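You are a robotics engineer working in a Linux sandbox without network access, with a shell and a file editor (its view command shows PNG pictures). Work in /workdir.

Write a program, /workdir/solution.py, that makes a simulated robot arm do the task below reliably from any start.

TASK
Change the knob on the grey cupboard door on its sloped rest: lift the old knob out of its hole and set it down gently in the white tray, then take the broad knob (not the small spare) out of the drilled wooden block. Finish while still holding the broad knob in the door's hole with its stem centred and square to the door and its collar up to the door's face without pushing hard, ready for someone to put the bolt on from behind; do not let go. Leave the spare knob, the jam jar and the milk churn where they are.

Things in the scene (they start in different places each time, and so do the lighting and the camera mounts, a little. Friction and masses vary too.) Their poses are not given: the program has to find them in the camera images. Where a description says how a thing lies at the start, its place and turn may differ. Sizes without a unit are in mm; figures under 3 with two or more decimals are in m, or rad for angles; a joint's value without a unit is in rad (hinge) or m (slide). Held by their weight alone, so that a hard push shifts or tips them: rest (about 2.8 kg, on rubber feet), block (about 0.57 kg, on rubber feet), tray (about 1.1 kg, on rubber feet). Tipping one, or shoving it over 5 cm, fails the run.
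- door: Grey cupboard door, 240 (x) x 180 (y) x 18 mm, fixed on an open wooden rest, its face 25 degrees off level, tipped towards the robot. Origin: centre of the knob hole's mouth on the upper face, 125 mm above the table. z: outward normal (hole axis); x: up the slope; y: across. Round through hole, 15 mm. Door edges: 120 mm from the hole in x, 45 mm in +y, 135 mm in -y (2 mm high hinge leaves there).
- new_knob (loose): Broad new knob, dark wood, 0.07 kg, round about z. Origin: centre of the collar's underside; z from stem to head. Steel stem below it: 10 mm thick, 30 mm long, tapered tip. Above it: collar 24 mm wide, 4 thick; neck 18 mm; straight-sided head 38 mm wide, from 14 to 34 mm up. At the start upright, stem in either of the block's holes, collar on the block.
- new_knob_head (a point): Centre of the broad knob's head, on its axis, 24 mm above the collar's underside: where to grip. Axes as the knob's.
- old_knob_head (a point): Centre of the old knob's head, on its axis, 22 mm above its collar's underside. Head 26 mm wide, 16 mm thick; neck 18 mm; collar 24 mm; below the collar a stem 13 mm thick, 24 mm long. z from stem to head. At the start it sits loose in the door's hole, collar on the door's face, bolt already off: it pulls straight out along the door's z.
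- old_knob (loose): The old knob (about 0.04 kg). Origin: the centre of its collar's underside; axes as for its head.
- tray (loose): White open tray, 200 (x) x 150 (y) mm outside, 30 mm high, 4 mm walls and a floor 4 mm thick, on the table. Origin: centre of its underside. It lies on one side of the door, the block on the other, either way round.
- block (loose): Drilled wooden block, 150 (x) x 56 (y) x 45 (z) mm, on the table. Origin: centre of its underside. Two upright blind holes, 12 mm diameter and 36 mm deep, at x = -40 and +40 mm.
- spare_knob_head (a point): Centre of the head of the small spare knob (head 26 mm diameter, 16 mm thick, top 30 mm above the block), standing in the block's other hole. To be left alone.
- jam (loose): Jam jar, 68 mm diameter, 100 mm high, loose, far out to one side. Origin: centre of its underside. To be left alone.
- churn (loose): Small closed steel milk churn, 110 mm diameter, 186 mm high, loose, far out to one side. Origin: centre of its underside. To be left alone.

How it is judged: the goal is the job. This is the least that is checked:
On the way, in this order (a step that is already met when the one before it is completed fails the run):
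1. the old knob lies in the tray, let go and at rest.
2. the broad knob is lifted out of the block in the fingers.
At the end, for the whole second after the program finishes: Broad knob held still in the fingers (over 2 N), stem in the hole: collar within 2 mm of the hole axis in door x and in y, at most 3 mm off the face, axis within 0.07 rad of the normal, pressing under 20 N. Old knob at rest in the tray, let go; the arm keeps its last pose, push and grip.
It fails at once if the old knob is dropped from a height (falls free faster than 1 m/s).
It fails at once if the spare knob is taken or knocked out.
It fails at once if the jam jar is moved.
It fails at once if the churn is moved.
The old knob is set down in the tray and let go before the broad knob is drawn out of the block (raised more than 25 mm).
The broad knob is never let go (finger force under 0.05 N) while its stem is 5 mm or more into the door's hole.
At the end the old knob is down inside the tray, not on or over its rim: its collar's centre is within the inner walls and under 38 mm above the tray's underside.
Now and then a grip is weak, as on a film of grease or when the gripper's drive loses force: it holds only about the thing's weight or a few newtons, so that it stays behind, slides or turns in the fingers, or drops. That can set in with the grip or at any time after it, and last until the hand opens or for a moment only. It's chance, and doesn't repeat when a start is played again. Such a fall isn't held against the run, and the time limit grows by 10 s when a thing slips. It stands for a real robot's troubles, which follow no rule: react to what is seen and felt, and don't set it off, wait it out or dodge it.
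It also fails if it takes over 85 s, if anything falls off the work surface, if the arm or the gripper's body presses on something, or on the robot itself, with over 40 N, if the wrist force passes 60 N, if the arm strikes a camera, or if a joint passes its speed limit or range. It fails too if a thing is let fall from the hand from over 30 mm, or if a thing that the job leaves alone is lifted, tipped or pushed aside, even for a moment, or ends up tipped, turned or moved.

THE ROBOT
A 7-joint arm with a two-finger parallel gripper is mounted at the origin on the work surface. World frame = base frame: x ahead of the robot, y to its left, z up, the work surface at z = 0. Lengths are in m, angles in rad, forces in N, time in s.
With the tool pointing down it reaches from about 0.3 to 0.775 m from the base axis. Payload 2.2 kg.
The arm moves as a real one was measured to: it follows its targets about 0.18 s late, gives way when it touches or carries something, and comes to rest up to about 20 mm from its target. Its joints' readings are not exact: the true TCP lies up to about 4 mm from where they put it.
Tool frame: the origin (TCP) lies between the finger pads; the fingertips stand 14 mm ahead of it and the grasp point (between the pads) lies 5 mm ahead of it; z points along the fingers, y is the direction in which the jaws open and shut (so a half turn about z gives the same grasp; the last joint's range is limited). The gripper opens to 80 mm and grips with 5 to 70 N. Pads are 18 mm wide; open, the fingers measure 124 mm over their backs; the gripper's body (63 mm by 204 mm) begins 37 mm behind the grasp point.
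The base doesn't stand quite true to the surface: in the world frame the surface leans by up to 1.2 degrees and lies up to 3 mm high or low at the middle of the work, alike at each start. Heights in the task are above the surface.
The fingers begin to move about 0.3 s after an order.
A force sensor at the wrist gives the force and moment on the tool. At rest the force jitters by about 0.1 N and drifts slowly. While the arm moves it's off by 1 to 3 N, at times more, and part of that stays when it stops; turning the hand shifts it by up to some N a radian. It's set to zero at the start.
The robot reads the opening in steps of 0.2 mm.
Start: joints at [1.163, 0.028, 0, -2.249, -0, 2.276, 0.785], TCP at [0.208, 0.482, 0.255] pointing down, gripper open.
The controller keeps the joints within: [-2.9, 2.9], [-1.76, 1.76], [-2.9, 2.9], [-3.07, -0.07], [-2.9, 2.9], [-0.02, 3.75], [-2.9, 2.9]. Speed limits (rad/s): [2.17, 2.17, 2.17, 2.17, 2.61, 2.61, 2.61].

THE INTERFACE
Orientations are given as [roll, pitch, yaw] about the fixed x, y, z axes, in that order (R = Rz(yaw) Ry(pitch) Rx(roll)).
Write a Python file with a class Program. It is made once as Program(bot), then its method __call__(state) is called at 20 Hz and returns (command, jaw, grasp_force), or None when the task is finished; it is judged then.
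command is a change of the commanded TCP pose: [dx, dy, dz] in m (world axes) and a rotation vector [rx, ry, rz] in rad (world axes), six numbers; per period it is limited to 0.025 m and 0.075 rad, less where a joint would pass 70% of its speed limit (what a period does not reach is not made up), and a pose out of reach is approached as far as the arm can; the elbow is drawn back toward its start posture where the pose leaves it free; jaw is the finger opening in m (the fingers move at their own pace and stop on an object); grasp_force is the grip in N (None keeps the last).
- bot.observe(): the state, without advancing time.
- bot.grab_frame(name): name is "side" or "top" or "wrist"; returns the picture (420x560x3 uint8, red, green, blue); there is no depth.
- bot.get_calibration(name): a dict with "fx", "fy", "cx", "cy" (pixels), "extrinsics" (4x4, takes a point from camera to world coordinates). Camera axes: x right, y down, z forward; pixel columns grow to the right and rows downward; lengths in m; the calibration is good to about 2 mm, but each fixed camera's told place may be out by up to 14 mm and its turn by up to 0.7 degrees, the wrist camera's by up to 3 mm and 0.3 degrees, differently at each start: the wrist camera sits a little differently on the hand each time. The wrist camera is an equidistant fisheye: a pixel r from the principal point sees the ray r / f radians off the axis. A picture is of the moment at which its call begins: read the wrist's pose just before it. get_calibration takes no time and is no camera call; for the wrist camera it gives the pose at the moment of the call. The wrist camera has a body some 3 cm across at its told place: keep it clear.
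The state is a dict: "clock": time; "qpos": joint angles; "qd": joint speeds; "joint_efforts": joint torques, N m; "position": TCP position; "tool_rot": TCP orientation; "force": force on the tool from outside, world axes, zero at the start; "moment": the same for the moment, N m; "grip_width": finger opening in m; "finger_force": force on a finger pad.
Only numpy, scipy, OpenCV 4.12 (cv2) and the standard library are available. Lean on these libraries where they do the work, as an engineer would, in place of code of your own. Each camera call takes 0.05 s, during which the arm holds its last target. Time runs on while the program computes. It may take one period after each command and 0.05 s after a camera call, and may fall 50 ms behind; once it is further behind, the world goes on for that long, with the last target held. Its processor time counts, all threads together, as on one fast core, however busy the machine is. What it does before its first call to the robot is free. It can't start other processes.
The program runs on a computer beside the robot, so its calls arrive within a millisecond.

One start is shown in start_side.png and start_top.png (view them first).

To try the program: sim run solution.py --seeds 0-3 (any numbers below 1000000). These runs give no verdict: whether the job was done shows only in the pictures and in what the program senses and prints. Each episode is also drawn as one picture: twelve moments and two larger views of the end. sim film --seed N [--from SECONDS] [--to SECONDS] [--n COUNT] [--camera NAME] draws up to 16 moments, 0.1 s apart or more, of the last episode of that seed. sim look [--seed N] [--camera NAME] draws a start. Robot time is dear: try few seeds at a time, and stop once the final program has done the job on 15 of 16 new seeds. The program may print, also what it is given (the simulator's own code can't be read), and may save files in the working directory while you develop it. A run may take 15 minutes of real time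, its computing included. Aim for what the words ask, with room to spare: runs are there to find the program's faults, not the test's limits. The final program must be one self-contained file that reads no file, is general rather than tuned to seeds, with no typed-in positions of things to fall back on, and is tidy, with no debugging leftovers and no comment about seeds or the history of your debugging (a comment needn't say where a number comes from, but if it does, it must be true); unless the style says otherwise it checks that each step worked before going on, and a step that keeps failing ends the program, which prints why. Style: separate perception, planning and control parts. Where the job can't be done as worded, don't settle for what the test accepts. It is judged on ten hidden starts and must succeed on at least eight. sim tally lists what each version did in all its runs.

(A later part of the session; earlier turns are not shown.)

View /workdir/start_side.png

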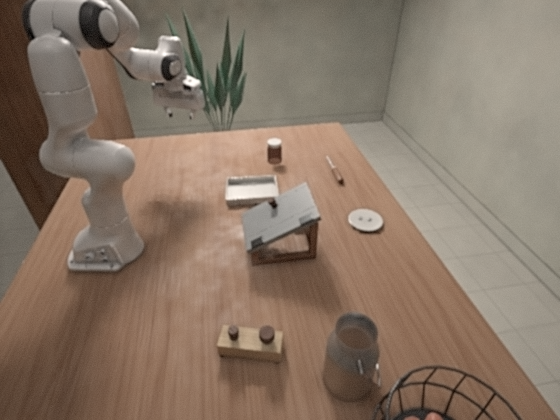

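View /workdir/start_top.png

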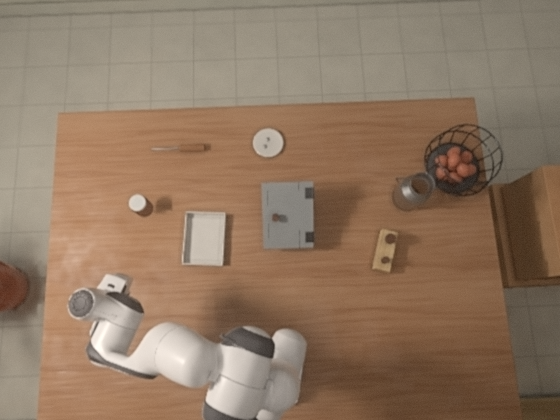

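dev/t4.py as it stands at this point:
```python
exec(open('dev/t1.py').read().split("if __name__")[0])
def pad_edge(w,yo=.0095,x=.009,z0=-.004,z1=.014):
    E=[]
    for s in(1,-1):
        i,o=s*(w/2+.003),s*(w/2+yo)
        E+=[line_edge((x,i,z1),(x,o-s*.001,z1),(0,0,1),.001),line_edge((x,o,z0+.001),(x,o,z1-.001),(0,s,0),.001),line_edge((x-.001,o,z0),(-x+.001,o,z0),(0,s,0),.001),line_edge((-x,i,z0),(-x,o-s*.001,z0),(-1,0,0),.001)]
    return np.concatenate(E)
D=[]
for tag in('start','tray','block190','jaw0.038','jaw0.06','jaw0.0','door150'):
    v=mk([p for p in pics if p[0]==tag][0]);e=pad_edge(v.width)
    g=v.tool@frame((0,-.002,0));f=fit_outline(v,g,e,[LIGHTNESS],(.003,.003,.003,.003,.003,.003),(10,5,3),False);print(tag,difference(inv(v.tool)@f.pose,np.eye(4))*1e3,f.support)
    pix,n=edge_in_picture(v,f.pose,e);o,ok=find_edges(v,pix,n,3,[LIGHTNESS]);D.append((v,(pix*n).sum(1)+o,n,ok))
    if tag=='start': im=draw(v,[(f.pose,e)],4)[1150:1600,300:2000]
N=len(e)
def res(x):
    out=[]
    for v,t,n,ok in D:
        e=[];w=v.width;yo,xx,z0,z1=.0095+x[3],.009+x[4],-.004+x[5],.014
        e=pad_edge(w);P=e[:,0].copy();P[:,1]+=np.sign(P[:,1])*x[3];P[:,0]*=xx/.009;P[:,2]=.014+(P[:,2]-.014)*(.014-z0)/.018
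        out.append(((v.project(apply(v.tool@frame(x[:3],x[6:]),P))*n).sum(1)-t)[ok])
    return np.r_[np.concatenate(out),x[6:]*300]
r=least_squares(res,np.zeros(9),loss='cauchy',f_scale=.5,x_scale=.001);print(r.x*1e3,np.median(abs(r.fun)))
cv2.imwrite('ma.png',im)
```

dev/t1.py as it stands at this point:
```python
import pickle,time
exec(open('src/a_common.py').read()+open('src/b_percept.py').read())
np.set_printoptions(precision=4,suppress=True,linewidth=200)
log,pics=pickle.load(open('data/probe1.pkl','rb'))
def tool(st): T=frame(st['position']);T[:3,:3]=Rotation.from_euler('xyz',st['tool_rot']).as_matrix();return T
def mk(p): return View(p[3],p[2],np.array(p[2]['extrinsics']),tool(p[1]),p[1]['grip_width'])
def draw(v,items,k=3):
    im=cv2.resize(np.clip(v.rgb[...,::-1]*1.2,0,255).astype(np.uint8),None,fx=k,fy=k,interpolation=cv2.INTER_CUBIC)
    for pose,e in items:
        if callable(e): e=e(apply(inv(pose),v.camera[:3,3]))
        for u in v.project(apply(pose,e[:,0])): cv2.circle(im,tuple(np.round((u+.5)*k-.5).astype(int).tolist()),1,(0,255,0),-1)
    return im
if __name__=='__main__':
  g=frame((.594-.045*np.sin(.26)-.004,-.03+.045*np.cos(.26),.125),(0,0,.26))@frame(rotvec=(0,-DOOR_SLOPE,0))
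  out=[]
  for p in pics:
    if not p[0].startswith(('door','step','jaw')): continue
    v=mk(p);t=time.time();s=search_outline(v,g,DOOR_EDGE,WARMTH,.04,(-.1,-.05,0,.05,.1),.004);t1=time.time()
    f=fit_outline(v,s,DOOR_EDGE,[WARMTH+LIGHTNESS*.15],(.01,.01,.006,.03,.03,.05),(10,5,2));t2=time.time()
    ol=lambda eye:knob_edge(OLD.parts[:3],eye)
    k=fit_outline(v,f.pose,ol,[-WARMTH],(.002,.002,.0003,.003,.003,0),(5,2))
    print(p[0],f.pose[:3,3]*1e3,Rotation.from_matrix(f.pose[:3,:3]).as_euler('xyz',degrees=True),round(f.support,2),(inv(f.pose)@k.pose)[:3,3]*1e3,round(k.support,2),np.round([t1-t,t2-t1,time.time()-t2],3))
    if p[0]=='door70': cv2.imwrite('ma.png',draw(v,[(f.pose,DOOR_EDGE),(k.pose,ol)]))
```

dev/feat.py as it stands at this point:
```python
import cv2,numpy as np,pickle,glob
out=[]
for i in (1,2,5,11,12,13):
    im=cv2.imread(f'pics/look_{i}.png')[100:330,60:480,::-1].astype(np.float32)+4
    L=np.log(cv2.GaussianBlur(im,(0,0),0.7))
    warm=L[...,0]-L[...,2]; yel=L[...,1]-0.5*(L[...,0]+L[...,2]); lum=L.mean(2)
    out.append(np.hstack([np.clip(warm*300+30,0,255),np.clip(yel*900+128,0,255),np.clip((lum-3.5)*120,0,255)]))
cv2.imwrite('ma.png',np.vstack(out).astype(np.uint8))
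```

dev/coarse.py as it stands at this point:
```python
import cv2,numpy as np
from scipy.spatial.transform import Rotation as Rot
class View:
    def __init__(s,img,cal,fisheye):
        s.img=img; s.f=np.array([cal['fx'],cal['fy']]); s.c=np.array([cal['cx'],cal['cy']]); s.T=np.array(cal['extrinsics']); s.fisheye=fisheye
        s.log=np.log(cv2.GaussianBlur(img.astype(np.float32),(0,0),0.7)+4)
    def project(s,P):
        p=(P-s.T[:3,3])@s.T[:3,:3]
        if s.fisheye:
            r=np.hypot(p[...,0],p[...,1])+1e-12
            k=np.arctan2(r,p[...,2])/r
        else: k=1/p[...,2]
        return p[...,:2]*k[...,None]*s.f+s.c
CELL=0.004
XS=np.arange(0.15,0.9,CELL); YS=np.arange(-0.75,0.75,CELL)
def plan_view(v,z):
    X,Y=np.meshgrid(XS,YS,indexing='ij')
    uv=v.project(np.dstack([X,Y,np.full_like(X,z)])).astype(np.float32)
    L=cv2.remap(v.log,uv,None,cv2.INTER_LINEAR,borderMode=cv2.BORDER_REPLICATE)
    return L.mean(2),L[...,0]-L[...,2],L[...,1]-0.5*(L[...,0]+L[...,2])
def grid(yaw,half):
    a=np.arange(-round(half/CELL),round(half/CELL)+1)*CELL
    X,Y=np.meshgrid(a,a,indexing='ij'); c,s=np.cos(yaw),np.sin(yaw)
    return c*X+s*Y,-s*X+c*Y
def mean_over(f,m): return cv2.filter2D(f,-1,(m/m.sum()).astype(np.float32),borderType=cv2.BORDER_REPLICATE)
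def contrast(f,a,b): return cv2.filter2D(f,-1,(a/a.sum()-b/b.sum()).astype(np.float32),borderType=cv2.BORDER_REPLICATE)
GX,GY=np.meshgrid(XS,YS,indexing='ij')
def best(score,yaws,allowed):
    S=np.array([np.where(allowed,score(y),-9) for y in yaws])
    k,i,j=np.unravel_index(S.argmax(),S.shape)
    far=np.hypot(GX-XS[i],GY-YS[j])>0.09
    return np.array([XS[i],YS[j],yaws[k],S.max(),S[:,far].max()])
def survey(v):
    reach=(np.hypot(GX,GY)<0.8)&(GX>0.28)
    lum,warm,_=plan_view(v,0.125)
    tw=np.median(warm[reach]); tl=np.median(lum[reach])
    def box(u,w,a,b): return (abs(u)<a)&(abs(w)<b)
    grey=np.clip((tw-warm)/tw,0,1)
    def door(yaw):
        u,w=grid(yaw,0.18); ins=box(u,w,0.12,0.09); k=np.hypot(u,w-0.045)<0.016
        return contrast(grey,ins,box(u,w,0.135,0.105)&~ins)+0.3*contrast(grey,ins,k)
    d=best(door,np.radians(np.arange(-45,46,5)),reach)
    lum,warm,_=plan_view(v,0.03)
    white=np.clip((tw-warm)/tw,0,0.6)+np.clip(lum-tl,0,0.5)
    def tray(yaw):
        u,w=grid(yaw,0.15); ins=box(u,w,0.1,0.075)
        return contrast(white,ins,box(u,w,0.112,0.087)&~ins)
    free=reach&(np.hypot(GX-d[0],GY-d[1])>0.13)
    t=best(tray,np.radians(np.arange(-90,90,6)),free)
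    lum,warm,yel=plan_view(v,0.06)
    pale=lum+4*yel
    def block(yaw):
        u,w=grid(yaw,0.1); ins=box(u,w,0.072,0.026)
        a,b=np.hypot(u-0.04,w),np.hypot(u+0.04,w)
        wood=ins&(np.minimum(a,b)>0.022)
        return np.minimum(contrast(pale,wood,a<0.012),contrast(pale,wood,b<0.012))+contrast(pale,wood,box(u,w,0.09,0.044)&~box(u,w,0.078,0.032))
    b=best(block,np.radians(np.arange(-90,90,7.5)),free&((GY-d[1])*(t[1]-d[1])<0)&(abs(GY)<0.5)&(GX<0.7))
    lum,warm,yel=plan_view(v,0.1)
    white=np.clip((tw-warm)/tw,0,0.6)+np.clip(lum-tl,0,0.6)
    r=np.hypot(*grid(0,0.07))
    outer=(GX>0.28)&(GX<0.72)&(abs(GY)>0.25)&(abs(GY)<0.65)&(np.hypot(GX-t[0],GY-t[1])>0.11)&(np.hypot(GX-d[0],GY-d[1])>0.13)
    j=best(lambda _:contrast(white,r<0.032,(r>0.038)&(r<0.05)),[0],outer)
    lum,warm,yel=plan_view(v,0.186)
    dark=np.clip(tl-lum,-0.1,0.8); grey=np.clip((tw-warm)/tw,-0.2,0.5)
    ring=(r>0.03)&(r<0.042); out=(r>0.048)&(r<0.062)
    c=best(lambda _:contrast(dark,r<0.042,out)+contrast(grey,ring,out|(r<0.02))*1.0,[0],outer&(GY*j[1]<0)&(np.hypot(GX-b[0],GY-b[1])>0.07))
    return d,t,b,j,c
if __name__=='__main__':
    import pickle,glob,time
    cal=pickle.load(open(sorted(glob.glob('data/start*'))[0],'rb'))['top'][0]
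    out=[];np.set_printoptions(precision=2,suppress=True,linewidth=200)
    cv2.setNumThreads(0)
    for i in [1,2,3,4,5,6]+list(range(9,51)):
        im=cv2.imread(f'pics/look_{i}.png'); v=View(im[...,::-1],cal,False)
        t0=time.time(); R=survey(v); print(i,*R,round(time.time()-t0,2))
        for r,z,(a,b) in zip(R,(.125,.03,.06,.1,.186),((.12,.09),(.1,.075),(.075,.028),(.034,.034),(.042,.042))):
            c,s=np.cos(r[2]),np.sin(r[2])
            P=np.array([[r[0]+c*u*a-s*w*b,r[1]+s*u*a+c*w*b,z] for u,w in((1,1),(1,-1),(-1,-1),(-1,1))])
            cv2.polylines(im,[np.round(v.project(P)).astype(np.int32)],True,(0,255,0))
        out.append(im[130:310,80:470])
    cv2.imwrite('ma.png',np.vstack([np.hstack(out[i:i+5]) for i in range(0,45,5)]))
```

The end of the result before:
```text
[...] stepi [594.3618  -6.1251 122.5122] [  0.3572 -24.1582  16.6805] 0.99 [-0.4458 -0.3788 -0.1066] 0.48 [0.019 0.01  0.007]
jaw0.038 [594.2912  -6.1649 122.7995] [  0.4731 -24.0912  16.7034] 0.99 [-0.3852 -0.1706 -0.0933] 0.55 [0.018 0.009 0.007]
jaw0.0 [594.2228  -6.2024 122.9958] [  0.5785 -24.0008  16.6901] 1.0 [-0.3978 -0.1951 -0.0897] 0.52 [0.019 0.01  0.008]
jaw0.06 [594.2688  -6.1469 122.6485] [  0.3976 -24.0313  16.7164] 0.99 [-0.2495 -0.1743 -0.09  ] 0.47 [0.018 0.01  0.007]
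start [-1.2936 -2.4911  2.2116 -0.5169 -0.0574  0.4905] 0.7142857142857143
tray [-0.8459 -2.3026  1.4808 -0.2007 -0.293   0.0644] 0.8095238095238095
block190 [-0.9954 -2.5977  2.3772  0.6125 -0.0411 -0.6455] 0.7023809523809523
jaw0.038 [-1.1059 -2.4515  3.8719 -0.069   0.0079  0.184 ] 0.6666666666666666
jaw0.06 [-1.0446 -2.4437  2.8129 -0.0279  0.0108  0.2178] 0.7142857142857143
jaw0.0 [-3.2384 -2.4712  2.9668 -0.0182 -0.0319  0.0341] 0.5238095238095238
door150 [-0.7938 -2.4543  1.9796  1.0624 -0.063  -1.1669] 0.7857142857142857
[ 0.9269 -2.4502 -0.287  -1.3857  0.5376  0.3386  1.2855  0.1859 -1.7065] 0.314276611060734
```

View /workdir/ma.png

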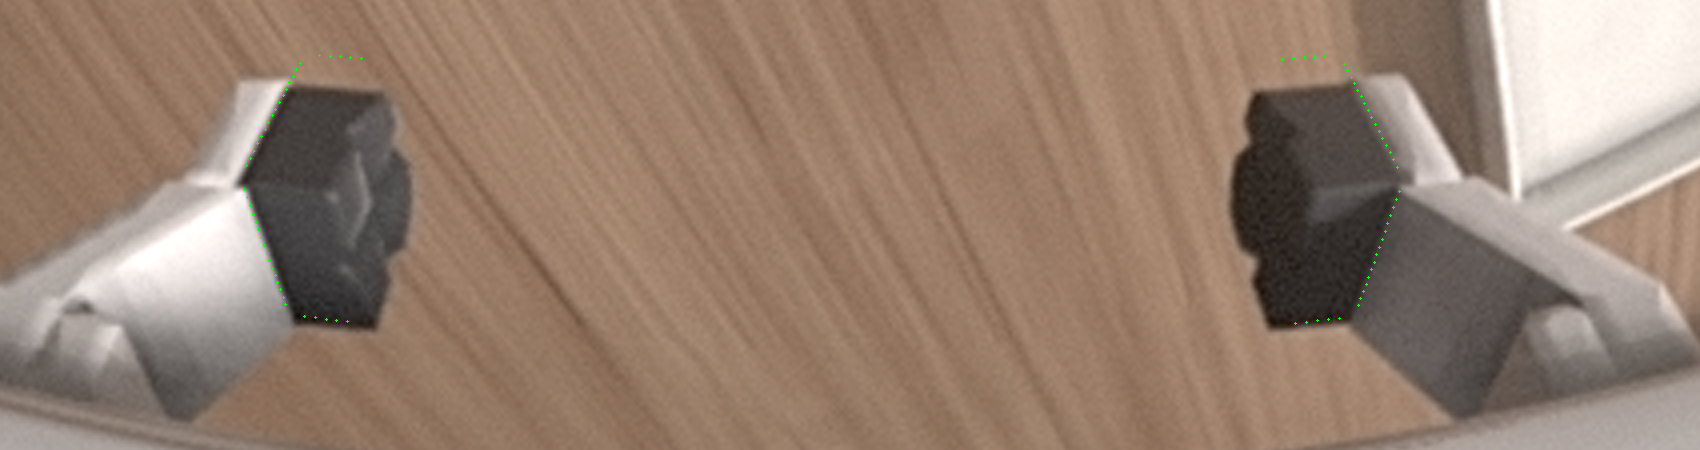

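```bash
cd /workdir; cat > dev/t4.py <<'E'
exec(open('dev/t1.py').read().split("if __name__")[0])
def pad_edge(w,yo,x,z0,z1):
    E=[]
    def le(a,b,o,n): return line_edge(a,b,o,norm(np.subtract(a,b))/(n+.5))
    for s in(1,-1):
        i,o=s*(w/2+.003),s*(w/2+yo)
        E+=[le((x,i,z1),(x,o-s*.001,z1),(0,0,1),6),le((x,o,z0+.001),(x,o,z1-.001),(0,s,0),12),le((x-.001,o,z0),(-x+.001,o,z0),(0,s,0),12),le((-x,i,z0),(-x,o-s*.001,z0),(-1,0,0),6)]
    return np.concatenate(E)
V={p[0]:mk(p) for p in pics[2:]}
obs={'jaw0.0':[(254.2,313.3),(251.7,340.8),(257.5,376.3),(307,312.8),(309.7,340.8),(303.7,376.3)],'start':[(147.5,308),(135.3,333.8),(148.7,368.3),(413.7,308),(424.7,333.8),(412.7,368.3)]}
def r0(x):
    o=[]
    for k,u in obs.items():
        v=V[k];y=v.width/2+x[3];P=np.array([(a*x[4],s*y,z) for s in(-1,1) for a,z in((1,.014),(1,x[5]),(-1,x[5]))])
        o.append(v.project(apply(v.tool@frame(x[:3]),P))-np.array(u)+.42)
    return np.ravel(o)
r=least_squares(r0,[0,0,0,.009,.009,-.004],x_scale=.001);print(r.x*1e3,r.fun.round(1));x=np.r_[r.x,0,0,0]
for it in range(3):
    D=[]
    for tag in('start','tray','block190','jaw0.038','jaw0.06','door150'):
        v=V[tag];pix,n=edge_in_picture(v,v.tool@frame(x[:3],x[6:]),pad_edge(v.width,*x[3:6],.014));o,ok=find_edges(v,pix,n,3,[LIGHTNESS]);D.append((v,(pix*n).sum(1)+o,n,ok))
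    def res(x): return np.r_[np.concatenate([((v.project(apply(v.tool@frame(x[:3],x[6:]),pad_edge(v.width,*x[3:6],.014)[:,0]))*n).sum(1)-t)[ok] for v,t,n,ok in D]),x[6:]*300]
    r=least_squares(res,x,loss='cauchy',f_scale=.5,x_scale=.001);x=r.x;print(x*1e3,np.median(abs(r.fun)))
v=V['start'];e=pad_edge(v.width,*x[3:6],.014);cv2.imwrite('ma.png',draw(v,[(v.tool@frame(x[:3],x[6:]),e)],4)[1150:1600,300:2000])
for i in range(51,75):
    v.rgb=cv2.imread(f'pics/look_{i}.png')[...,::-1].astype(np.float32)+4
    g=search_outline(v,v.tool@frame(x[:3]),e,LIGHTNESS,.006,step=.0006) if 0 else v.tool@frame(x[:3])
    f=fit_outline(v,g,e,[LIGHTNESS],(.003,.003,.003,.003,.003,.003),(12,6,3,2),False);print(i,difference(inv(v.tool)@f.pose,np.eye(4))*1e3,f.support)
E
python3 dev/t4.py
```

View /workdir/ma.png

```text
[-0.6162 -2.4103 -3.1907  8.6399  9.172   0.0623] [ 1.   0.2  0.7  0.2 -2.3  0.4 -1.2  0.7 -1.2  0.2  2.1  0.4  0.9  0.1  0.2 -1.  -0.4 -0.2 -0.8  0.1  1.  -0.9  0.2  0. ]
[-0.1421 -2.4865 -4.7429  8.7042  9.6738  1.7829 -0.1067 -0.0978 -4.0408] 0.24560595477376523
[-0.245  -2.493  -4.6473  8.7727  9.6657  1.7596 -0.2731  0.0993 -4.1424] 0.2392167495416686
[-0.245  -2.4958 -4.6348  8.7734  9.6646  1.7461 -0.3485  0.1089 -4.3442] 0.23051898903023016
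51 [-1.3236 -0.1932 -3.9654 -1.0642  0.0528  0.8927] 1.0
52 [ 1.2205 -0.3507 -5.4912  1.8655  0.0066 -1.5021] 0.9305555555555556
53 [ 1.2507 -0.4636 -1.9494  2.4104 -0.0415 -2.0952] 1.0
54 [ 2.782   0.2669 -2.4592 -1.717   0.026   1.9901] 0.9722222222222222
55 [ 0.987   0.4394 -6.1005  0.6076 -0.1522 -0.654 ] 1.0
56 [ 0.9049 -1.3584 -4.8022  2.162  -0.0648 -1.8851] 0.8333333333333334
57 [ 0.18   -1.71   -4.6664 -1.2884  0.081   1.3287] 0.8194444444444444
58 [ 0.8044  0.7177 -4.6996 -0.8759 -0.0162  0.6738] 0.8472222222222222
59 [-1.0757 -2.2763 -2.5981  1.104   0.0455 -0.9509] 0.8472222222222222
60 [-1.6161  0.2045 -3.3525 -0.7165 -0.1787  0.6589] 0.8055555555555556
61 [ 1.9401 -0.5913 -5.6359 -0.0735 -0.0956  0.1725] 1.0
62 [ 0.856   0.9721 -5.2657 -1.8141 -0.1391  1.4651] 0.875
63 [-0.3677  0.3609 -4.6014 -0.8806 -0.0376  0.5645] 0.9027777777777778
64 [ 1.625  -3.0202 -5.8694  0.6003 -0.0426 -0.3352] 0.9861111111111112
65 [-0.4713 -0.968  -5.7183 -1.4956 -0.1191  1.3028] 0.9861111111111112
66 [ 2.7081 -1.1841 -5.6871 -1.908   0.1348  1.8853] 0.9027777777777778
67 [-0.6322  0.0047 -6.2031 -1.5872 -0.131   1.261 ] 0.9166666666666666
68 [ 0.0125 -2.1358 -4.3765  0.3319  0.0823 -0.2711] 0.9166666666666666
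69 [ 1.1857 -0.2743 -5.0509  0.2512  0.1639 -0.4863] 0.875
70 [ 1.8284 -0.5258 -4.706  -0.5248  0.042   0.3873] 0.9861111111111112
71 [-0.6331 -0.0703 -2.9409  0.6503 -0.1118 -0.5912] 0.9861111111111112
72 [ 0.523  -0.3415 -6.5834 -1.1013 -0.0536  0.8429] 0.9027777777777778
73 [ 2.8558 -2.6628 -2.6182  1.4566  0.0829 -1.3406] 0.8333333333333334
74 [-0.5093 -2.1439 -4.3557  1.0931  0.144  -1.179 ] 1.0
```

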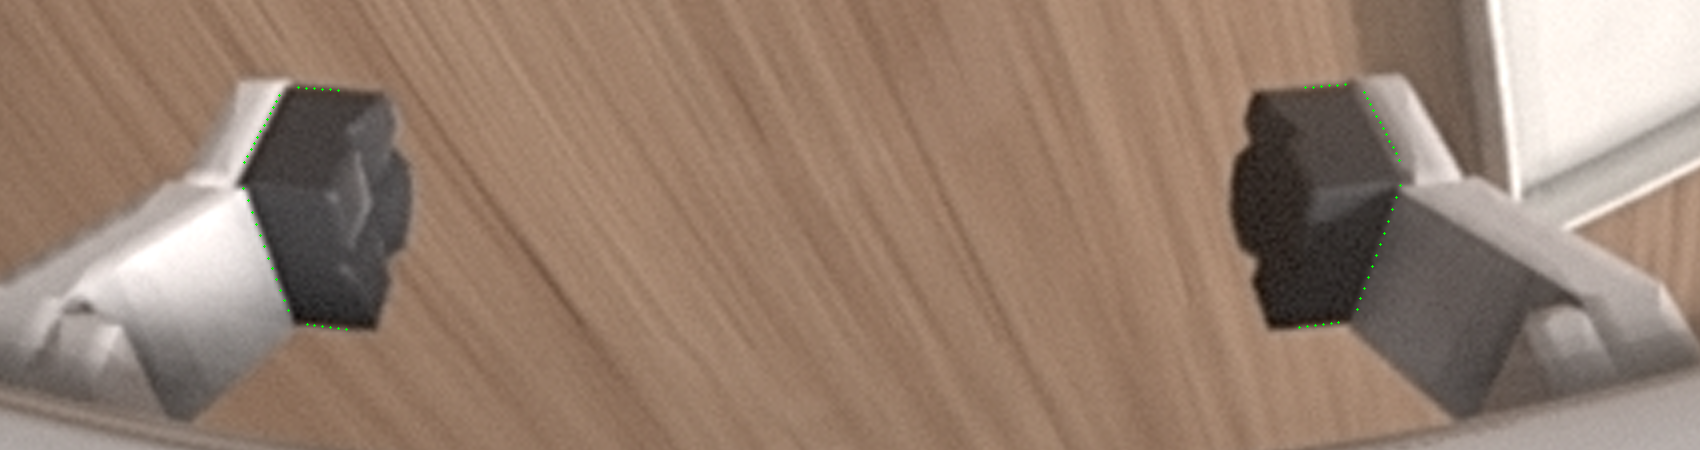

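```bash
cd /workdir; cat > src/c_find.py <<'E'
DOOR_CUE = WARMTH + 0.15 * LIGHTNESS
TRAY_CUE = WARMTH - 0.5 * LIGHTNESS


def pad_edge(width):
    """The outline of the two dark finger pads from the wrist camera's side, in the tool frame."""
    x, back, front, pieces = 0.00965, -0.0028, 0.0095, []
    for side in (1, -1):
        inner, outer = side * (width / 2 + 0.003), side * (width / 2 + 0.0088)
        pieces += [line_edge((x, inner, front), (x, outer, front), (0, 0, 1), 0.001),
                   line_edge((x, outer, back), (x, outer, front), (0, side, 0), 0.001),
                   line_edge((x, outer, back), (-x, outer, back), (0, side, 0), 0.0015),
                   line_edge((-x, inner, back), (-x, outer, back), (-1, 0, 0), 0.001)]
    return np.concatenate(pieces)


class Eyes:
    """Takes pictures, with the wrist camera's told place corrected by the sight of the pads."""

    def __init__(self, bot):
        self.bot = bot
        self.mount = inv(tool_pose(bot.observe())) @ bot.get_calibration("wrist")["extrinsics"]

    def fixed(self, name):
        calibration = self.bot.get_calibration(name)
        return View(self.bot.grab_frame(name), calibration, np.array(calibration["extrinsics"]))

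    def wrist(self):
        state, calibration = self.bot.observe(), self.bot.get_calibration("wrist")
        tool = tool_pose(state)
        return View(self.bot.grab_frame("wrist"), calibration, tool @ self.mount, tool,
                    state["grip_width"])

    def calibrate(self):
        """Correct the camera's mount; False if the pads could not be made out."""
        view = self.wrist()
        fit = fit_outline(view, view.tool, pad_edge(view.width), [LIGHTNESS],
                          [0.002] * 3 + [0.003] * 3, (12, 6, 3, 2), hand_hides=False)
        if fit.support < 0.55 or norm(fit.pose[:3, 3] - view.tool[:3, 3]) > 0.007:
            return False
        self.mount = inv(fit.pose) @ view.camera
        return True


def tool_pose(state):
    return frame(state["position"], Rotation.from_euler("xyz", state["tool_rot"]).as_rotvec())


class PlanView:
    """A picture redrawn as seen from straight above, true to scale at a chosen height."""

    CELL = 0.004

    def __init__(self, view):
        self.view, self.colour = view, view.log_colour(0.7)
        self.x, self.y = np.meshgrid(np.arange(0.2, 0.86, self.CELL),
                                     np.arange(-0.74, 0.74, self.CELL), indexing="ij")
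        self.table = np.median(self.at_height(0.0).reshape(-1, 3), axis=0)

    def at_height(self, z):
        points = np.dstack([self.x, self.y, np.full_like(self.x, z)])
        return sample(self.colour, self.view.project(points))

    def features(self, z):
        """Greyness, lightness and paleness at height z, each zero for the bare table."""
        colour = self.at_height(z) - self.table
        return -(colour @ WARMTH) / (self.table @ WARMTH), colour @ LIGHTNESS, colour @ PALE_WOOD

    def patch(self, yaw, half):
        """A square of coordinates in the frame of a thing turned by yaw."""
        steps = np.arange(-round(half / self.CELL), round(half / self.CELL) + 1) * self.CELL
        x, y = np.meshgrid(steps, steps, indexing="ij")
        return np.cos(yaw) * x + np.sin(yaw) * y, np.cos(yaw) * y - np.sin(yaw) * x

    @staticmethod
    def contrast(feature, inside, outside):
        kernel = (inside / inside.sum() - outside / outside.sum()).astype(np.float32)
        return cv2.filter2D(feature, -1, kernel, borderType=cv2.BORDER_REPLICATE)

    def away_from(self, pose, distance):
        return np.hypot(self.x - pose[0, 3], self.y - pose[1, 3]) > distance

    def best(self, name, score, yaws, allowed, least):
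        scores = np.array([np.where(allowed, score(yaw), -1) for yaw in yaws])
        if scores.max() < least:
            raise Failure(f"the {name} is not to be seen from above")
        k, i, j = np.unravel_index(scores.argmax(), scores.shape)
        return frame((self.x[i, j], self.y[i, j], 0), (0, 0, yaws[k]))


def survey(view):
    """Rough poses of the door, tray, block, jar and churn from the top camera."""
    plan = PlanView(view)
    radius = np.hypot(plan.x, plan.y)
    in_reach = (radius > 0.3) & (radius < 0.78) & (plan.x > 0.27)
    half_turn = np.radians(np.arange(-90, 90, 9))

    def box(u, v, half, margin=0.0):
        return (np.abs(u) < half[0] + margin) & (np.abs(v) < half[1] + margin)

    def whiteness(z):
        grey, light, _ = plan.features(z)
        return np.clip(grey, 0, 0.6) + np.clip(light, 0, 0.5)

    door_grey = np.clip(plan.features(DOOR_HEIGHT)[0], 0, 1)
    door_half, hole_y = (DOOR_X[1], np.ptp(DOOR_Y) / 2), -np.mean(DOOR_Y)

    def door_score(yaw):
        u, v = plan.patch(yaw, 0.175)
        face, knob = box(u, v, door_half), np.hypot(u, v - hole_y) < 0.016
        return plan.contrast(door_grey, face, 0.75 * unit_sum(box(u, v, door_half, 0.015) & ~face)
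                             + 0.25 * unit_sum(knob))

    middle = plan.best("door", door_score, np.radians(np.arange(-42, 43, 6)), in_reach, 0.25)
    door = middle @ frame((-0.004, hole_y, DOOR_HEIGHT), (0, -DOOR_SLOPE, 0))
    free = in_reach & plan.away_from(middle, 0.12)

    tray_white = whiteness(TRAY_HEIGHT)

    def tray_score(yaw):
        u, v = plan.patch(yaw, 0.155)
        return plan.contrast(tray_white, box(u, v, TRAY_HALF),
                             box(u, v, TRAY_HALF, 0.02) & ~box(u, v, TRAY_HALF, 0.004))

    tray = plan.best("tray", tray_score, half_turn, free, 0.3)
    free &= plan.away_from(tray, 0.1)

    pale = plan.features(BLOCK_HEIGHT + 0.015)[2]

    def block_score(yaw):
        u, v = plan.patch(yaw, 0.1)
        holes = [np.hypot(u - x, v) for x in (BLOCK_HOLE_X, -BLOCK_HOLE_X)]
        wood = box(u, v, BLOCK_HALF, -0.002) & (np.minimum(*holes) > 0.022)
        around = box(u, v, BLOCK_HALF, 0.016) & ~box(u, v, BLOCK_HALF, 0.004)
        return (np.minimum(*[plan.contrast(pale, wood, hole < 0.012) for hole in holes])
                + plan.contrast(pale, wood, around))

    other_side = (plan.y - middle[1, 3]) * (tray[1, 3] - middle[1, 3]) < 0
    block = plan.best("block", block_score, half_turn, free & other_side, 0.3)

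    outskirts = ((plan.x > 0.27) & (plan.x < 0.74) & (np.abs(plan.y) > 0.25)
                 & (np.abs(plan.y) < 0.66) & plan.away_from(middle, 0.13)
                 & plan.away_from(tray, 0.1) & plan.away_from(block, 0.06))
    r = np.hypot(*plan.patch(0, 0.064))
    lid = plan.contrast(whiteness(JAR_HEIGHT), r < 0.032, (r > 0.038) & (r < 0.05))
    jar = plan.best("jam jar", lambda _: lid, [0.0], outskirts, 0.3)

    grey, light, _ = plan.features(CHURN_HEIGHT)
    around = (r > 0.048) & (r < 0.062)
    mouth = (plan.contrast(np.clip(-light, -0.1, 0.8), r < 0.042, around)
             + plan.contrast(np.clip(grey, -0.2, 0.5), (r > 0.03) & (r < 0.042), around | (r < 0.02)))
    churn = plan.best("churn", lambda _: mouth, [0.0], outskirts & (plan.y * jar[1, 3] < 0), 0.15)
    return {"door": door, "tray": tray, "block": block, "jar": jar, "churn": churn}


def unit_sum(mask):
    return mask / mask.sum()


def find_door(view, guess):
    rough = search_outline(view, guess, DOOR_EDGE, DOOR_CUE, 0.044, (-0.1, -0.05, 0, 0.05, 0.1), 0.004)
    return fit_outline(view, rough, DOOR_EDGE, [DOOR_CUE], (0.01, 0.01, 0.006, 0.012, 0.012, 0.05),
                       (10, 5, 2))


def refit_door(view, door):
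    return fit_outline(view, door, DOOR_EDGE, [DOOR_CUE], (0.003,) * 3 + (0.001, 0.001, 0.005), (6, 3))


def find_tray(view, guess):
    rough = search_outline(view, guess, TRAY_EDGE, TRAY_CUE, 0.036, np.arange(-3, 4) * 0.06, 0.004)
    return fit_outline(view, rough, TRAY_EDGE, [TRAY_CUE], (0.01, 0.01, 0.001, 0.002, 0.002, 0.05))


def find_block(view, guess, distance):
    rough = search_outline(view, guess, BLOCK_EDGE, -PALE_WOOD, distance, np.arange(-3, 4) * 0.05)
    return fit_outline(view, rough, BLOCK_EDGE, [-PALE_WOOD], (0.01, 0.01, 0.002, 0.002, 0.002, 0.05),
                       (6, 3, 2))


def block_seats(view, block):
    """The poses of the broad knob's and the spare's seats, or None if they can't be told apart."""
    seats = [block @ frame((x, 0, BLOCK_HEIGHT)) for x in (BLOCK_HOLE_X, -BLOCK_HOLE_X)]
    pale = view.log_colour(0.8) @ PALE_WOOD
    ring = circle_edge(0.0165, 0.028, 32)[:, 0]          # on a broad head, but beside a small one
    levels = [np.median(sample(pale, view.project(apply(seat, ring))[None])) for seat in seats]
    if abs(levels[0] - levels[1]) < 0.12:
        return None
    return seats if levels[0] < levels[1] else seats[::-1]


def fit_seated_knob(view, knob, seat, cue):
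    """The pose of a knob that stands on its collar near the seat."""
    return fit_outline(view, seat, lambda eye: knob_edge(knob.parts[:3], eye), [cue],
                       (0.002, 0.002, 0.0003, 0.002, 0.002, 0), (6, 3, 2))


E
cat > src/d_plan.py <<'E'
# ======================================================================================
# PLANNING
# ======================================================================================

def box_distance(points, low, high):
    return norm(np.maximum(np.maximum(np.array(low) - points, points - np.array(high)), 0), axis=-1)


def post_distance(points, pose, radius, height):
    sideways = norm(points[..., :2] - pose[:2, 3], axis=-1) - radius
    return np.hypot(np.maximum(sideways, 0), np.maximum(points[..., 2] - pose[2, 3] - height, 0))


class Planner:
    """Knows where things stand and how much room the hand has among them."""

    AMPLE = 0.030            # more clearance than this earns nothing
    CAMERA_RADIUS = 0.02

    def __init__(self, scene, camera_position):
        self.scene, self.camera_position = scene, camera_position

    def obstacle_distance(self, points):
        scene = self.scene
        door = scene["door"]
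        footprint = apply(inv(frame(door[:3, 3]) @ about_z(heading(door))), points)[..., :2]
        beside = box_distance(footprint, (-0.112, DOOR_Y[0] - 0.005), (0.120, DOOR_Y[1]))
        above = np.maximum((points - door[:3, 3]) @ door[:3, 2], 0)
        distances = [np.hypot(beside, above),
                     post_distance(points, scene["churn"], CHURN_RADIUS + 0.012, CHURN_HEIGHT + 0.005),
                     post_distance(points, scene["jar"], JAR_RADIUS + 0.008, JAR_HEIGHT + 0.005)]
        if "spare" in scene:
            distances.append(post_distance(points, scene["spare"], SPARE.radius, 0.030))
        return np.min(distances, axis=0)

    def clearance(self, poses, width, load=None):
        """The least gap between obstacles and the hand, with its camera and load, over poses."""
        points = [np.stack(np.meshgrid(*[np.linspace(a, b, int((b - a) / 0.02) + 2)
                                         for a, b in zip(low, high)]), -1).reshape(-1, 3)
                  for low, high in hand_boxes(width)]
        if load is not None:
            points.append(load)
        points = np.concatenate(points)
        hand = self.obstacle_distance(np.array([apply(pose, points) for pose in poses])).min()
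        camera = self.obstacle_distance(np.array([apply(p, self.camera_position) for p in poses]))
        return min(hand, camera.min() - self.CAMERA_RADIUS)

    def choose(self, candidates, width, least=0.004):
        """Of (tool pose, cost) pairs, the pose that best trades room on the way in against cost."""
        def merit(candidate):
            pose, cost = candidate
            if not wrist_can_turn_to(pose):
                return -np.inf, 0.0
            room = self.clearance([pose, pose @ along_z(-0.04), pose @ along_z(-0.08)], width)
            return min(room, self.AMPLE) - cost - (room < least), room

        merits = [merit(candidate) for candidate in candidates]
        best = int(np.argmax([m[0] for m in merits]))
        if merits[best][1] < least:
            raise Failure("there is no room for the hand")
        return candidates[best][0]

    def grasp_from_above(self, knob, pose, width):
        """A tool pose on the knob's axis, with the head between the pads."""
        centre = pointed(frame(apply(pose, knob.head_z * UP)), pose[:3, 2])
        return self.choose([(centre @ about_z(yaw) @ FLIP @ along_z(-GRASP_Z), 0.004 * abs(yaw))
                            for yaw in np.radians(np.arange(-165, 166, 15))], width)

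    def tray_place(self, height, width):
        """A tool pose pointing down at the given height over the middle part of the tray."""
        spots = [(0, 0), (0.03, 0), (-0.03, 0), (-0.03, 0.02), (-0.03, -0.02), (0, 0.02), (0, -0.02)]
        return self.choose([(frame(apply(self.scene["tray"], (*spot, height)), (0, 0, yaw)) @ FLIP,
                             0.006 * abs(yaw) + 0.15 * norm(spot))
                            for spot in spots for yaw in np.radians(np.arange(-90, 91, 22.5))], width)

    def route(self, start, goal, width, load=None):
        """Waypoints from start to goal: up as far as needed, across, and down."""
        middle = displaced(start, difference(goal, start) / 2)
        if abs(heading(goal) - heading(start)) > np.pi:      # the short way round passes a stop
            middle = displaced(middle, np.r_[0, 0, 0, 0, 0, np.pi])
        for height in np.arange(min(start[2, 3], goal[2, 3]), 0.4, 0.015):
            across = [shifted(p, UP * max(height - p[2, 3], 0)) for p in (start, middle, goal)]
            samples = [displaced(a, difference(b, a) * share) for a, b in zip(across, across[1:])
                       for share in np.linspace(0, 1, 6)]
            if self.clearance(samples[1:-1], width, load) > self.AMPLE:
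                break
        if abs(heading(goal) - heading(start)) < np.pi:
            straight = (across[0][2, 3] + across[2][2, 3]) / 2
            if straight > across[1][2, 3] - 0.002:
                del across[1]
        return across + [goal]


def wrist_can_turn_to(pose):
    """Whether the last joint keeps well inside its range with the hand turned so."""
    return -1.75 < heading(pose) - np.arctan2(pose[1, 3], pose[0, 3]) < 3.2


def load_points(knob, in_hand):
    """Points that outline a held knob, in the tool frame."""
    return apply(in_hand, np.concatenate([circle_edge(r, low, 6)[:, 0] for r, low, _ in knob.parts]))


E
cat > src/e_control.py <<'E'
# ======================================================================================
# CONTROL
# ======================================================================================

# The arm's links as modified Denavit-Hartenberg (a, d, alpha), and its estimated compliance.
LINKS = ((0, 0.333, 0), (0, 0, -np.pi / 2), (0, 0.316, np.pi / 2), (0.0825, 0, np.pi / 2),
         (-0.0825, 0.384, -np.pi / 2), (0, 0, np.pi / 2), (0.088, 0, np.pi / 2))
JOINT_STIFFNESS = np.array([45, 32, 65, 20, 38, 35, 9.0])
TOOL_STIFFNESS = np.array([350.0] * 3 + [10.0] * 3)
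JOINT_FRICTION = np.array([0.55, 1.0, 0.85, 0.85, 0.85, 0.8, 0.38])


def jacobian(joints, tcp):
    pose, columns = np.eye(4), []
    for (a, d, alpha), angle in zip(LINKS, joints):
        pose = pose @ frame((a, 0, 0), (alpha, 0, 0)) @ frame((0, 0, d), (0, 0, angle))
        columns.append(np.r_[np.cross(pose[:3, 2], tcp - pose[:3, 3]), pose[:3, 2]])
    return np.array(columns).T


class Tracker:
    """Turns a reference pose into commands: PI on the error, plus a push through joint friction."""

    DELAY, LAG = 0.1, 0.125
    GAIN, INTEGRAL_GAIN, FRICTION_SHARE = 0.5, 2.5, 0.8

    def __init__(self, pose, clock):
        self.commanded = self.expected = pose
        self.history = deque([(clock, pose)], maxlen=8)
        self.integral, self.slide = np.zeros(6), np.zeros(7)

    def command(self, reference, pose, state, frozen_axis=None):
        """The next change of target. Errors along frozen_axis (a contact) are left alone."""
        clock = state["clock"]
        dt = float(np.clip(clock - self.history[-1][0], PERIOD, 0.5))
        velocity = difference(reference, self.history[-1][1]) / dt
        delayed = next((p for t, p in reversed(self.history) if t < clock - self.DELAY + 0.01),
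                       self.history[0][1])
        self.history.append((clock, reference))
        self.expected = displaced(self.expected, difference(delayed, self.expected)
                                  * (1 - np.exp(-dt / self.LAG)))
        error = difference(self.expected, pose)
        if frozen_axis is not None:
            error[:3] -= frozen_axis * (error[:3] @ frozen_axis)

        jac = jacobian(state["qpos"], pose[:3, 3])
        inverse = np.linalg.pinv(jac)
        elbow_drift = state["qd"] - inverse @ jac @ state["qd"]
        urge = (inverse @ velocity + elbow_drift) / 0.006 + inverse @ error / 0.005
        self.slide = np.clip(self.slide + np.clip(0.45 * urge, -1, 1), -1, 1)
        stiffness = np.diag(JOINT_STIFFNESS) + jac.T @ (TOOL_STIFFNESS[:, None] * jac)
        friction = jac @ np.linalg.solve(stiffness, self.FRICTION_SHARE * JOINT_FRICTION * self.slide)

        trailing = norm(difference(reference, self.expected) * [1, 1, 1, 0.2, 0.2, 0.2])
        self.integral += self.INTEGRAL_GAIN * min(dt, 0.1) * error / (1 + (trailing / 0.015) ** 2)
        self.integral = np.clip(self.integral, *np.outer((-1, 1), [0.022] * 3 + [0.08] * 3))
        proportional = self.GAIN * error / (1 + (trailing / 0.03) ** 2)

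        change = difference(displaced(reference, friction + self.integral + proportional), self.commanded)
        change /= max(1, norm(change[:3]) / 0.024, norm(change[3:]) / 0.068)
        self.commanded = displaced(self.commanded, change)
        return change


class Arm:
    """Motions as generators: each yield lets one control period pass."""

    GRIP_FORCE = 40.0

    def __init__(self, state):
        self.forces = deque(maxlen=5)
        self.sense(state)
        self.reference, self.jaw, self.frozen_axis = self.pose, 0.08, None
        self.tracker = Tracker(self.pose, state["clock"])

    def sense(self, state):
        self.state, self.pose, self.clock = state, tool_pose(state), state["clock"]
        self.width, self.squeeze = state["grip_width"], state["finger_force"]
        self.forces.append(np.array(state["force"]))

    def output(self):
        change = self.tracker.command(self.reference, self.pose, self.state, self.frozen_axis)
        return change, self.jaw, self.GRIP_FORCE

    def force(self, samples=2):
        return np.mean(list(self.forces)[-samples:], axis=0)

    def wait(self, seconds):
        end = self.clock + seconds
        while self.clock < end - 0.01:
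            yield

    def follow(self, waypoints, speed=0.35, stop=None):
        """Run through the waypoints with rounded corners; True if stop() ended it early."""
        start = previous = self.reference
        legs, begin, last = [], 0.0, 0.0
        for waypoint in waypoints:
            change = difference(waypoint, previous)
            size = max(norm(change[:3]), 0.3 * norm(change[3:]))
            if size < 1e-4:
                continue
            duration = max(1.5 * size / speed, np.sqrt(6 * size / 1.2), 0.15)
            begin -= 0.35 * min(duration, last)
            legs.append((change, begin, duration))
            previous, begin, last = waypoint, begin + duration, duration
        time = 0.0
        while time < begin:
            time += PERIOD
            pose = start
            for change, leg_begin, duration in legs:
                u = np.clip((time - leg_begin) / duration, 0, 1)
                pose = displaced(pose, change * u * u * (3 - 2 * u))
            self.reference = pose
            yield
            if stop is not None and stop():
                return True
        return False

    def settle(self, tolerance=0.0006, timeout=1.5):
        """Wait until the hand rests on the reference, or for the timeout."""
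        end, calm = self.clock + timeout, 0
        while self.clock < end and calm < 2:
            before = self.pose
            yield
            error = difference(self.reference, self.pose)
            near = norm(error[:3]) < tolerance and norm(error[3:]) < 12 * tolerance
            still = norm(difference(self.pose, before)[:3]) < tolerance / 2
            calm = calm + 1 if near and still else 0

    def move(self, goal, speed=0.35, tolerance=0.0006):
        yield from self.follow([goal], speed)
        yield from self.settle(tolerance)

    def advance(self, direction, distance, speed, limit):
        """Go straight until something pushes back with limit newtons; True if it did."""
        start, zero, travelled = self.reference, self.force(5), 0.0
        while travelled < distance:
            travelled = min(travelled + speed * PERIOD, distance)
            self.reference = shifted(start, direction * travelled)
            yield
            push = self.force() - zero
            if -push @ direction > limit or norm(push) > 3 * limit:
                return True
        return False

    def halt(self):
        """Make the hand's present place the reference."""
        self.reference = frame(self.pose[:3, 3] - self.reference[:3, 3]) @ self.reference

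    def close(self):
        self.jaw, end, steady = 0.0, self.clock + 2.0, 0
        yield from self.wait(0.4)
        while self.clock < end and steady < 3:
            before = self.width
            yield
            steady = steady + 1 if abs(self.width - before) < 0.0005 else 0

    def open(self, width):
        self.jaw, end = width, self.clock + 1.5
        while self.clock < end and self.width < width - 0.003:
            yield


E
cat > src/f_task.py <<'E'
class Program:
    def __init__(self, bot):
        self.eyes = Eyes(bot)
        self.arm = Arm(bot.observe())
        self.steps = self.job()

    def __call__(self, state):
        self.arm.sense(state)
        try:
            next(self.steps)
        except StopIteration:
            return None
        except Failure as failure:
            print(f"Stopped at {state['clock']:.1f} s: {failure}.")
            return None
        return self.arm.output()

    def travel(self, goal, load=None, tol=0.003):
        arm = self.arm
        yield from arm.follow(self.planner.route(arm.reference, goal, arm.width, load))
        yield from arm.settle(tol)

    def job(self):
        arm, eyes = self.arm, self.eyes
        P=lambda *a: print('%.1f'%arm.clock,*a)
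        m0=eyes.mount; P(eyes.calibrate(), m0[:3,3]*1e3, (eyes.mount-m0)[:3,3]*1e3)
        scene = survey(eyes.fixed("top"))
        self.planner = pl = Planner(scene, eyes.mount[:3, 3])
        yield
        arm.jaw=0.05
        yield from self.travel(scene['door'] @ along_z(0.14) @ FLIP)
        f=find_door(eyes.wrist(), scene['door']); d=f.pose[:3,3]-scene['door'][:3,3]; P('door',f.support,d*1e3); d[2]=0
        for k in scene: scene[k]=shifted(scene[k],d)
        scene['door']=f.pose
        g=f.pose@along_z(OLD.head_z)@FLIP@along_z(-GRASP_Z)
        yield from arm.move(g@along_z(-0.04),tolerance=0.001)
        v=eyes.wrist(); f=refit_door(v,scene['door']); P('door',f.support,(inv(scene['door'])@f.pose)[:3,3]*1e3); scene['door']=f.pose
        k=fit_seated_knob(v,OLD,f.pose,-WARMTH); P('knob',k.support,(inv(f.pose)@k.pose)[:3,3]*1e3)
        g=k.pose@along_z(OLD.head_z)@FLIP@along_z(-GRASP_Z)
        yield from arm.move(g,0.08); eyes.wrist(); P('at grip',arm.force())
        yield from arm.close(); eyes.wrist(); P('gripped',arm.width,arm.squeeze,arm.force())
        hand=inv(arm.pose)@k.pose
        yield from arm.follow([g@along_z(-0.035)],0.05)
        yield from arm.move(g@along_z(-0.06),0.1,0.002); eyes.wrist(); P('out',arm.width,arm.squeeze,arm.force())
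        h=TRAY_FLOOR+OLD.stem+OLD.head_z+GRASP_Z
        g=pl.tray_place(h,0.05)
        yield from self.travel(shifted(g,UP*0.12),load_points(OLD,hand))
        f=find_tray(eyes.wrist(),scene['tray']); P('tray',f.support,difference(f.pose,scene['tray'])*1e3); scene['tray']=f.pose
        g=pl.tray_place(h,0.05)
        yield from arm.follow([shifted(g,UP*0.10),shifted(g,UP*0.012)],0.2); yield from arm.settle(0.002); eyes.wrist()
        t=yield from arm.advance(-UP,0.03,0.015,2.5); P('touch',t,(arm.pose[2,3]-g[2,3])*1e3); arm.halt()
        yield from arm.open(0.05); eyes.wrist()
        yield from arm.move(shifted(g,UP*0.08),0.2,0.003); eyes.wrist()
        arm.jaw=0.06
        yield from self.travel(frame(scene['block'][:3,3]+[-0.02,0,0.24])@FLIP)
        v=eyes.wrist(); f=find_block(v,scene['block'],0.03); P('block',f.support,difference(f.pose,scene['block'])*1e3); scene['block']=f.pose
        seat,scene['spare']=block_seats(v,f.pose)
        g=pl.grasp_from_above(BROAD,seat,0.06); P('yaw',heading(g),pl.clearance([g],0.06))
        yield from arm.follow([shifted(g,UP*0.15),shifted(g,UP*0.045)]); yield from arm.settle(0.001)
        v=eyes.wrist(); f=find_block(v,scene['block'],0.006); P('block',f.support,difference(f.pose,scene['block'])*1e3)
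        seat=f.pose@inv(scene['block'])@seat; scene['block']=f.pose
        k=fit_seated_knob(v,BROAD,seat,PALE_WOOD); P('knob',k.support,(inv(seat)@k.pose)[:3,3]*1e3)
        g=g.copy(); g[:3,3]=apply(k.pose,UP*(BROAD.head_z+GRASP_Z))
        yield from arm.move(g,0.08); eyes.wrist(); P('at grip',arm.force())
        yield from arm.close(); eyes.wrist(); P('gripped',arm.width,arm.squeeze,arm.force())
        hand=inv(arm.pose)@k.pose; hand[1,3]=0; hand=pointed(frame(hand[:3,3])@FLIP,hand[:3,2])
        yield from arm.follow([g@along_z(-0.04)],0.05)
        yield from arm.move(g@along_z(-0.06),0.1,0.002); eyes.wrist(); P('out',arm.width,arm.squeeze,arm.force())
        yield from self.travel(scene['door']@along_z(0.08)@inv(hand),load_points(BROAD,hand),0.001)
        f=refit_door(eyes.wrist(),scene['door']); P('door',f.support,(inv(scene['door'])@f.pose)[:3,3]*1e3); scene['door']=f.pose
        for z in (0.055,0.038):
            yield from arm.move(scene['door']@along_z(z)@inv(hand),0.08); eyes.wrist()
        for i in range(4):
            t=yield from arm.advance(-scene['door'][:3,2],0.009 if i<3 else 0.03,0.02,4); eyes.wrist(); P(t,(inv(scene['door'])@arm.pose@hand)[:3,3]*1e3,arm.force())
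            if t: break
        arm.frozen_axis=scene['door'][:3,2]
        yield from arm.wait(1); eyes.wrist(); P((inv(scene['door'])@arm.pose@hand)[:3,3]*1e3,arm.force())
E
cat > dev/wrap.py <<'E'

import pickle as _pk, time as _tm
np.set_printoptions(precision=2,suppress=True,linewidth=200)
class _Bot:
    def __init__(s,b): s.b=b; s.pics=[]
    def observe(s): return s.b.observe()
    def get_calibration(s,n): return s.b.get_calibration(n)
    def grab_frame(s,n):
        st=s.b.observe(); c=s.b.get_calibration(n); im=s.b.grab_frame(n); s.pics.append((n,st,c,im)); return im
_P=Program
class Program(_P):
    def __init__(s,bot):
        s._b=_Bot(bot); s._log=[]; super().__init__(s._b); s._f=f'/workdir/data/run_{_tm.strftime("%H%M%S")}_{_tm.time_ns()%100000}.pkl'; print(s._f)
    def _save(s): _pk.dump(dict(log=s._log,pics=s._b.pics,mount=s.eyes.mount,scene=getattr(getattr(s,'planner',None),'scene',None)),open(s._f,'wb'))
    def __call__(s,st):
        try: r=super().__call__(st)
        except BaseException:
            s._save(); raise
        if r is None or (st['clock']>83 and len(s._log)%20==0): s._save()
        if r is not None: s._log.append((st,r[0],s.arm.reference,s.arm.tracker.expected,r[1]))
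        return r
E
cat > build.sh <<'E'
cd /workdir; cat src/[a-f]_*.py > solution.py; cat solution.py dev/wrap.py > dev/logged.py
E
sh build.sh; cat > dev/t5.py <<'E'
import pickle,glob,time
exec(open('solution.py').read())
d=pickle.load(open(sorted(glob.glob('data/start*'))[0],'rb'));cal=d['top'][0]
for i in [1,2,3,4,5,6]+list(range(9,51)):
    t=time.time();s=survey(View(cv2.imread(f'pics/look_{i}.png')[...,::-1],cal,np.array(cal['extrinsics'])));t1=time.time();p=Planner(s,np.array([.083,0,-.078]));o=[]
    for x in (1,-1):
        s['spare']=s['block']@frame((-.04*x,0,.045))
        try: g=p.grasp_from_above(BROAD,s['block']@frame((.04*x,0,.045)),.06);o+=[heading(g),p.clearance([g],.06)*1e3]
        except Failure: o+=[9,-1]
    t2=time.time();g=p.tray_place(.055,.05);print(i,np.round(o,1),np.round([heading(s['tray']),heading(g),p.clearance([g],.05)*1e3],1),np.round([t1-t,t2-t1,time.time()-t2],2))
E
OPENBLAS_NUM_THREADS=1 python3 dev/t5.py
```

```text
1 [-0.8 28.5  0.3 30.2] [  0.    0.  113.9] [0.34 0.02 0.03]
2 [ 2.4 19.   0.  43.7] [-0.2  0.  68.6] [0.3  0.02 0.02]
3 [ 0.  46.5  0.  46.5] [ 0.   0.  89.5] [0.32 0.02 0.02]
4 [ 0.8 18.8 -0.5 30.8] [-0.2  0.  56.8] [0.32 0.02 0.03]
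5 [ 0.  46.5  0.  46.5] [-0.2  0.8 37.9] [0.35 0.02 0.03]
6 [ 0.  46.5  0.  46.5] [ 0.2 -0.4 37.2] [0.34 0.02 0.03]
9 [ 0.  35.   0.  47.8] [-0.3  0.  73.7] [0.32 0.02 0.03]
10 [ 0.  47.8  0.  47.8] [-0.2  0.  79.8] [0.31 0.02 0.04]
11 [ 0.  15.5  0.  46.5] [-0.3  0.  82.4] [0.33 0.02 0.03]
12 [ 1.6  7.7  1.3 17.1] [-0.2  0.  97.6] [0.37 0.02 0.03]
13 [ 0.  44.3  0.  44.3] [ 0.   0.8 23.2] [0.33 0.02 0.03]
14 [ 0.  40.2  0.  44.4] [  0.    0.  110.4] [0.35 0.02 0.03]
15 [ 0.  29.9  0.3 29. ] [ 0.2  0.  56.9] [0.34 0.02 0.03]
16 [ 0.  46.5  0.  46.5] [-0.3  0.  47.7] [0.33 0.02 0.03]
17 [ 0.  46.5  0.  46.5] [ 0.2  0.  88. ] [0.32 0.02 0.03]
18 [ 0.  47.8  0.  47.8] [ 0.   0.  53.8] [0.3  0.02 0.02]
19 [ 0.  47.8  0.  47.8] [ 0.   0.  40.5] [0.32 0.02 0.03]
20 [ 0.  32.1  0.  37.3] [ 0.2  0.  49.5] [0.31 0.02 0.03]
21 [ 0.  35.5  0.  47.8] [ 0.  0. 59.] [0.32 0.02 0.03]
22 [ 0.8 32.  -0.5 30.2] [-0.2  0.  30.8] [0.32 0.02 0.03]
23 [ 0.  46.5  0.  46.5] [ 0.2 -0.4 42.9] [0.32 0.02 0.03]
24 [ 0.  22.3  0.  46.5] [-0.3  0.  71.2] [0.32 0.02 0.03]
25 [ 0.  44.3  0.  44.3] [-0.2 -0.4 43.2] [0.34 0.02 0.02]
26 [-1.  34.8  0.5 26.9] [-0.2  0.  52. ] [0.32 0.02 0.03]
27 [ 1.6  8.   0.3 32. ] [2.00e-01 0.00e+00 2.06e+02] [0.34 0.02 0.03]
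28 [-1.  17.2  9.  -1. ] [-0.2  0.  28.5] [0.31 0.02 0.03]
29 [ 1.3 15.2  0.3 28.3] [-0.2 -0.8 31.6] [0.31 0.02 0.03]
30 [-2.1 27.6  0.3 29.5] [  0.2   0.  157.2] [0.33 0.02 0.03]
31 [ 0.  44.3  0.  44.3] [  0.    0.  167.8] [0.35 0.02 0.03]
32 [ 0.  44.3  0.  44.3] [ 0.   0.8 36.4] [0.34 0.02 0.03]
33 [-1.3 17.1  1.  15.8] [  0.3   0.  117. ] [0.34 0.02 0.03]
34 [ 0.  46.   0.  47.8] [ 0.   0.  37.4] [0.33 0.02 0.03]
35 [ 0.  47.8  0.  47.8] [-0.3  0.  40.1] [0.32 0.02 0.03]
36 [ 1.3 17.1  2.4 22. ] [ 0.2 -1.2 45. ] [0.33 0.02 0.03]
37 [ 0.  46.5  0.  46.5] [-0.2  0.4 37.7] [0.31 0.02 0.03]
38 [-2.1 29.   0.  31.3] [  0.   0. 111.] [0.3  0.02 0.03]
39 [ 0.  44.3  0.  44.3] [ 0.2  0.  34.6] [0.3  0.02 0.02]
40 [ 2.1 25.5 -0.8 32.4] [-0.3  0.  43. ] [0.31 0.02 0.03]
41 [ 0.3 40.9  0.  46.5] [ 0.2  0.  36.7] [0.32 0.02 0.03]
42 [ 0.  33.9  0.  46.5] [-0.3  0.  48.1] [0.32 0.02 0.03]
43 [ 0.8 32.8  0.  45.2] [ 0.2  0.  67.3] [0.31 0.02 0.03]
44 [ 1.  25.1  0.3 34.2] [ 0.3  0.  97. ] [0.28 0.02 0.03]
45 [ 2.4 30.4  0.  46.5] [ 0.2  0.  33. ] [0.33 0.02 0.03]
46 [-0.5 31.4  0.5 39.4] [  0.    0.  109.1] [0.31 0.02 0.02]
47 [ 0.5 13.7  0.  36.3] [ 0.2  0.4 39.7] [0.3  0.02 0.03]
48 [-0.3 25.3  0.  46.5] [  0.   0. 164.] [0.33 0.02 0.03]
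49 [ 0.  44.3  0.  44.3] [ 0.2  0.  55.6] [0.31 0.02 0.03]
50 [ 0.  46.5  0.  46.5] [-0.3  0.  66.9] [0.33 0.02 0.03]
```

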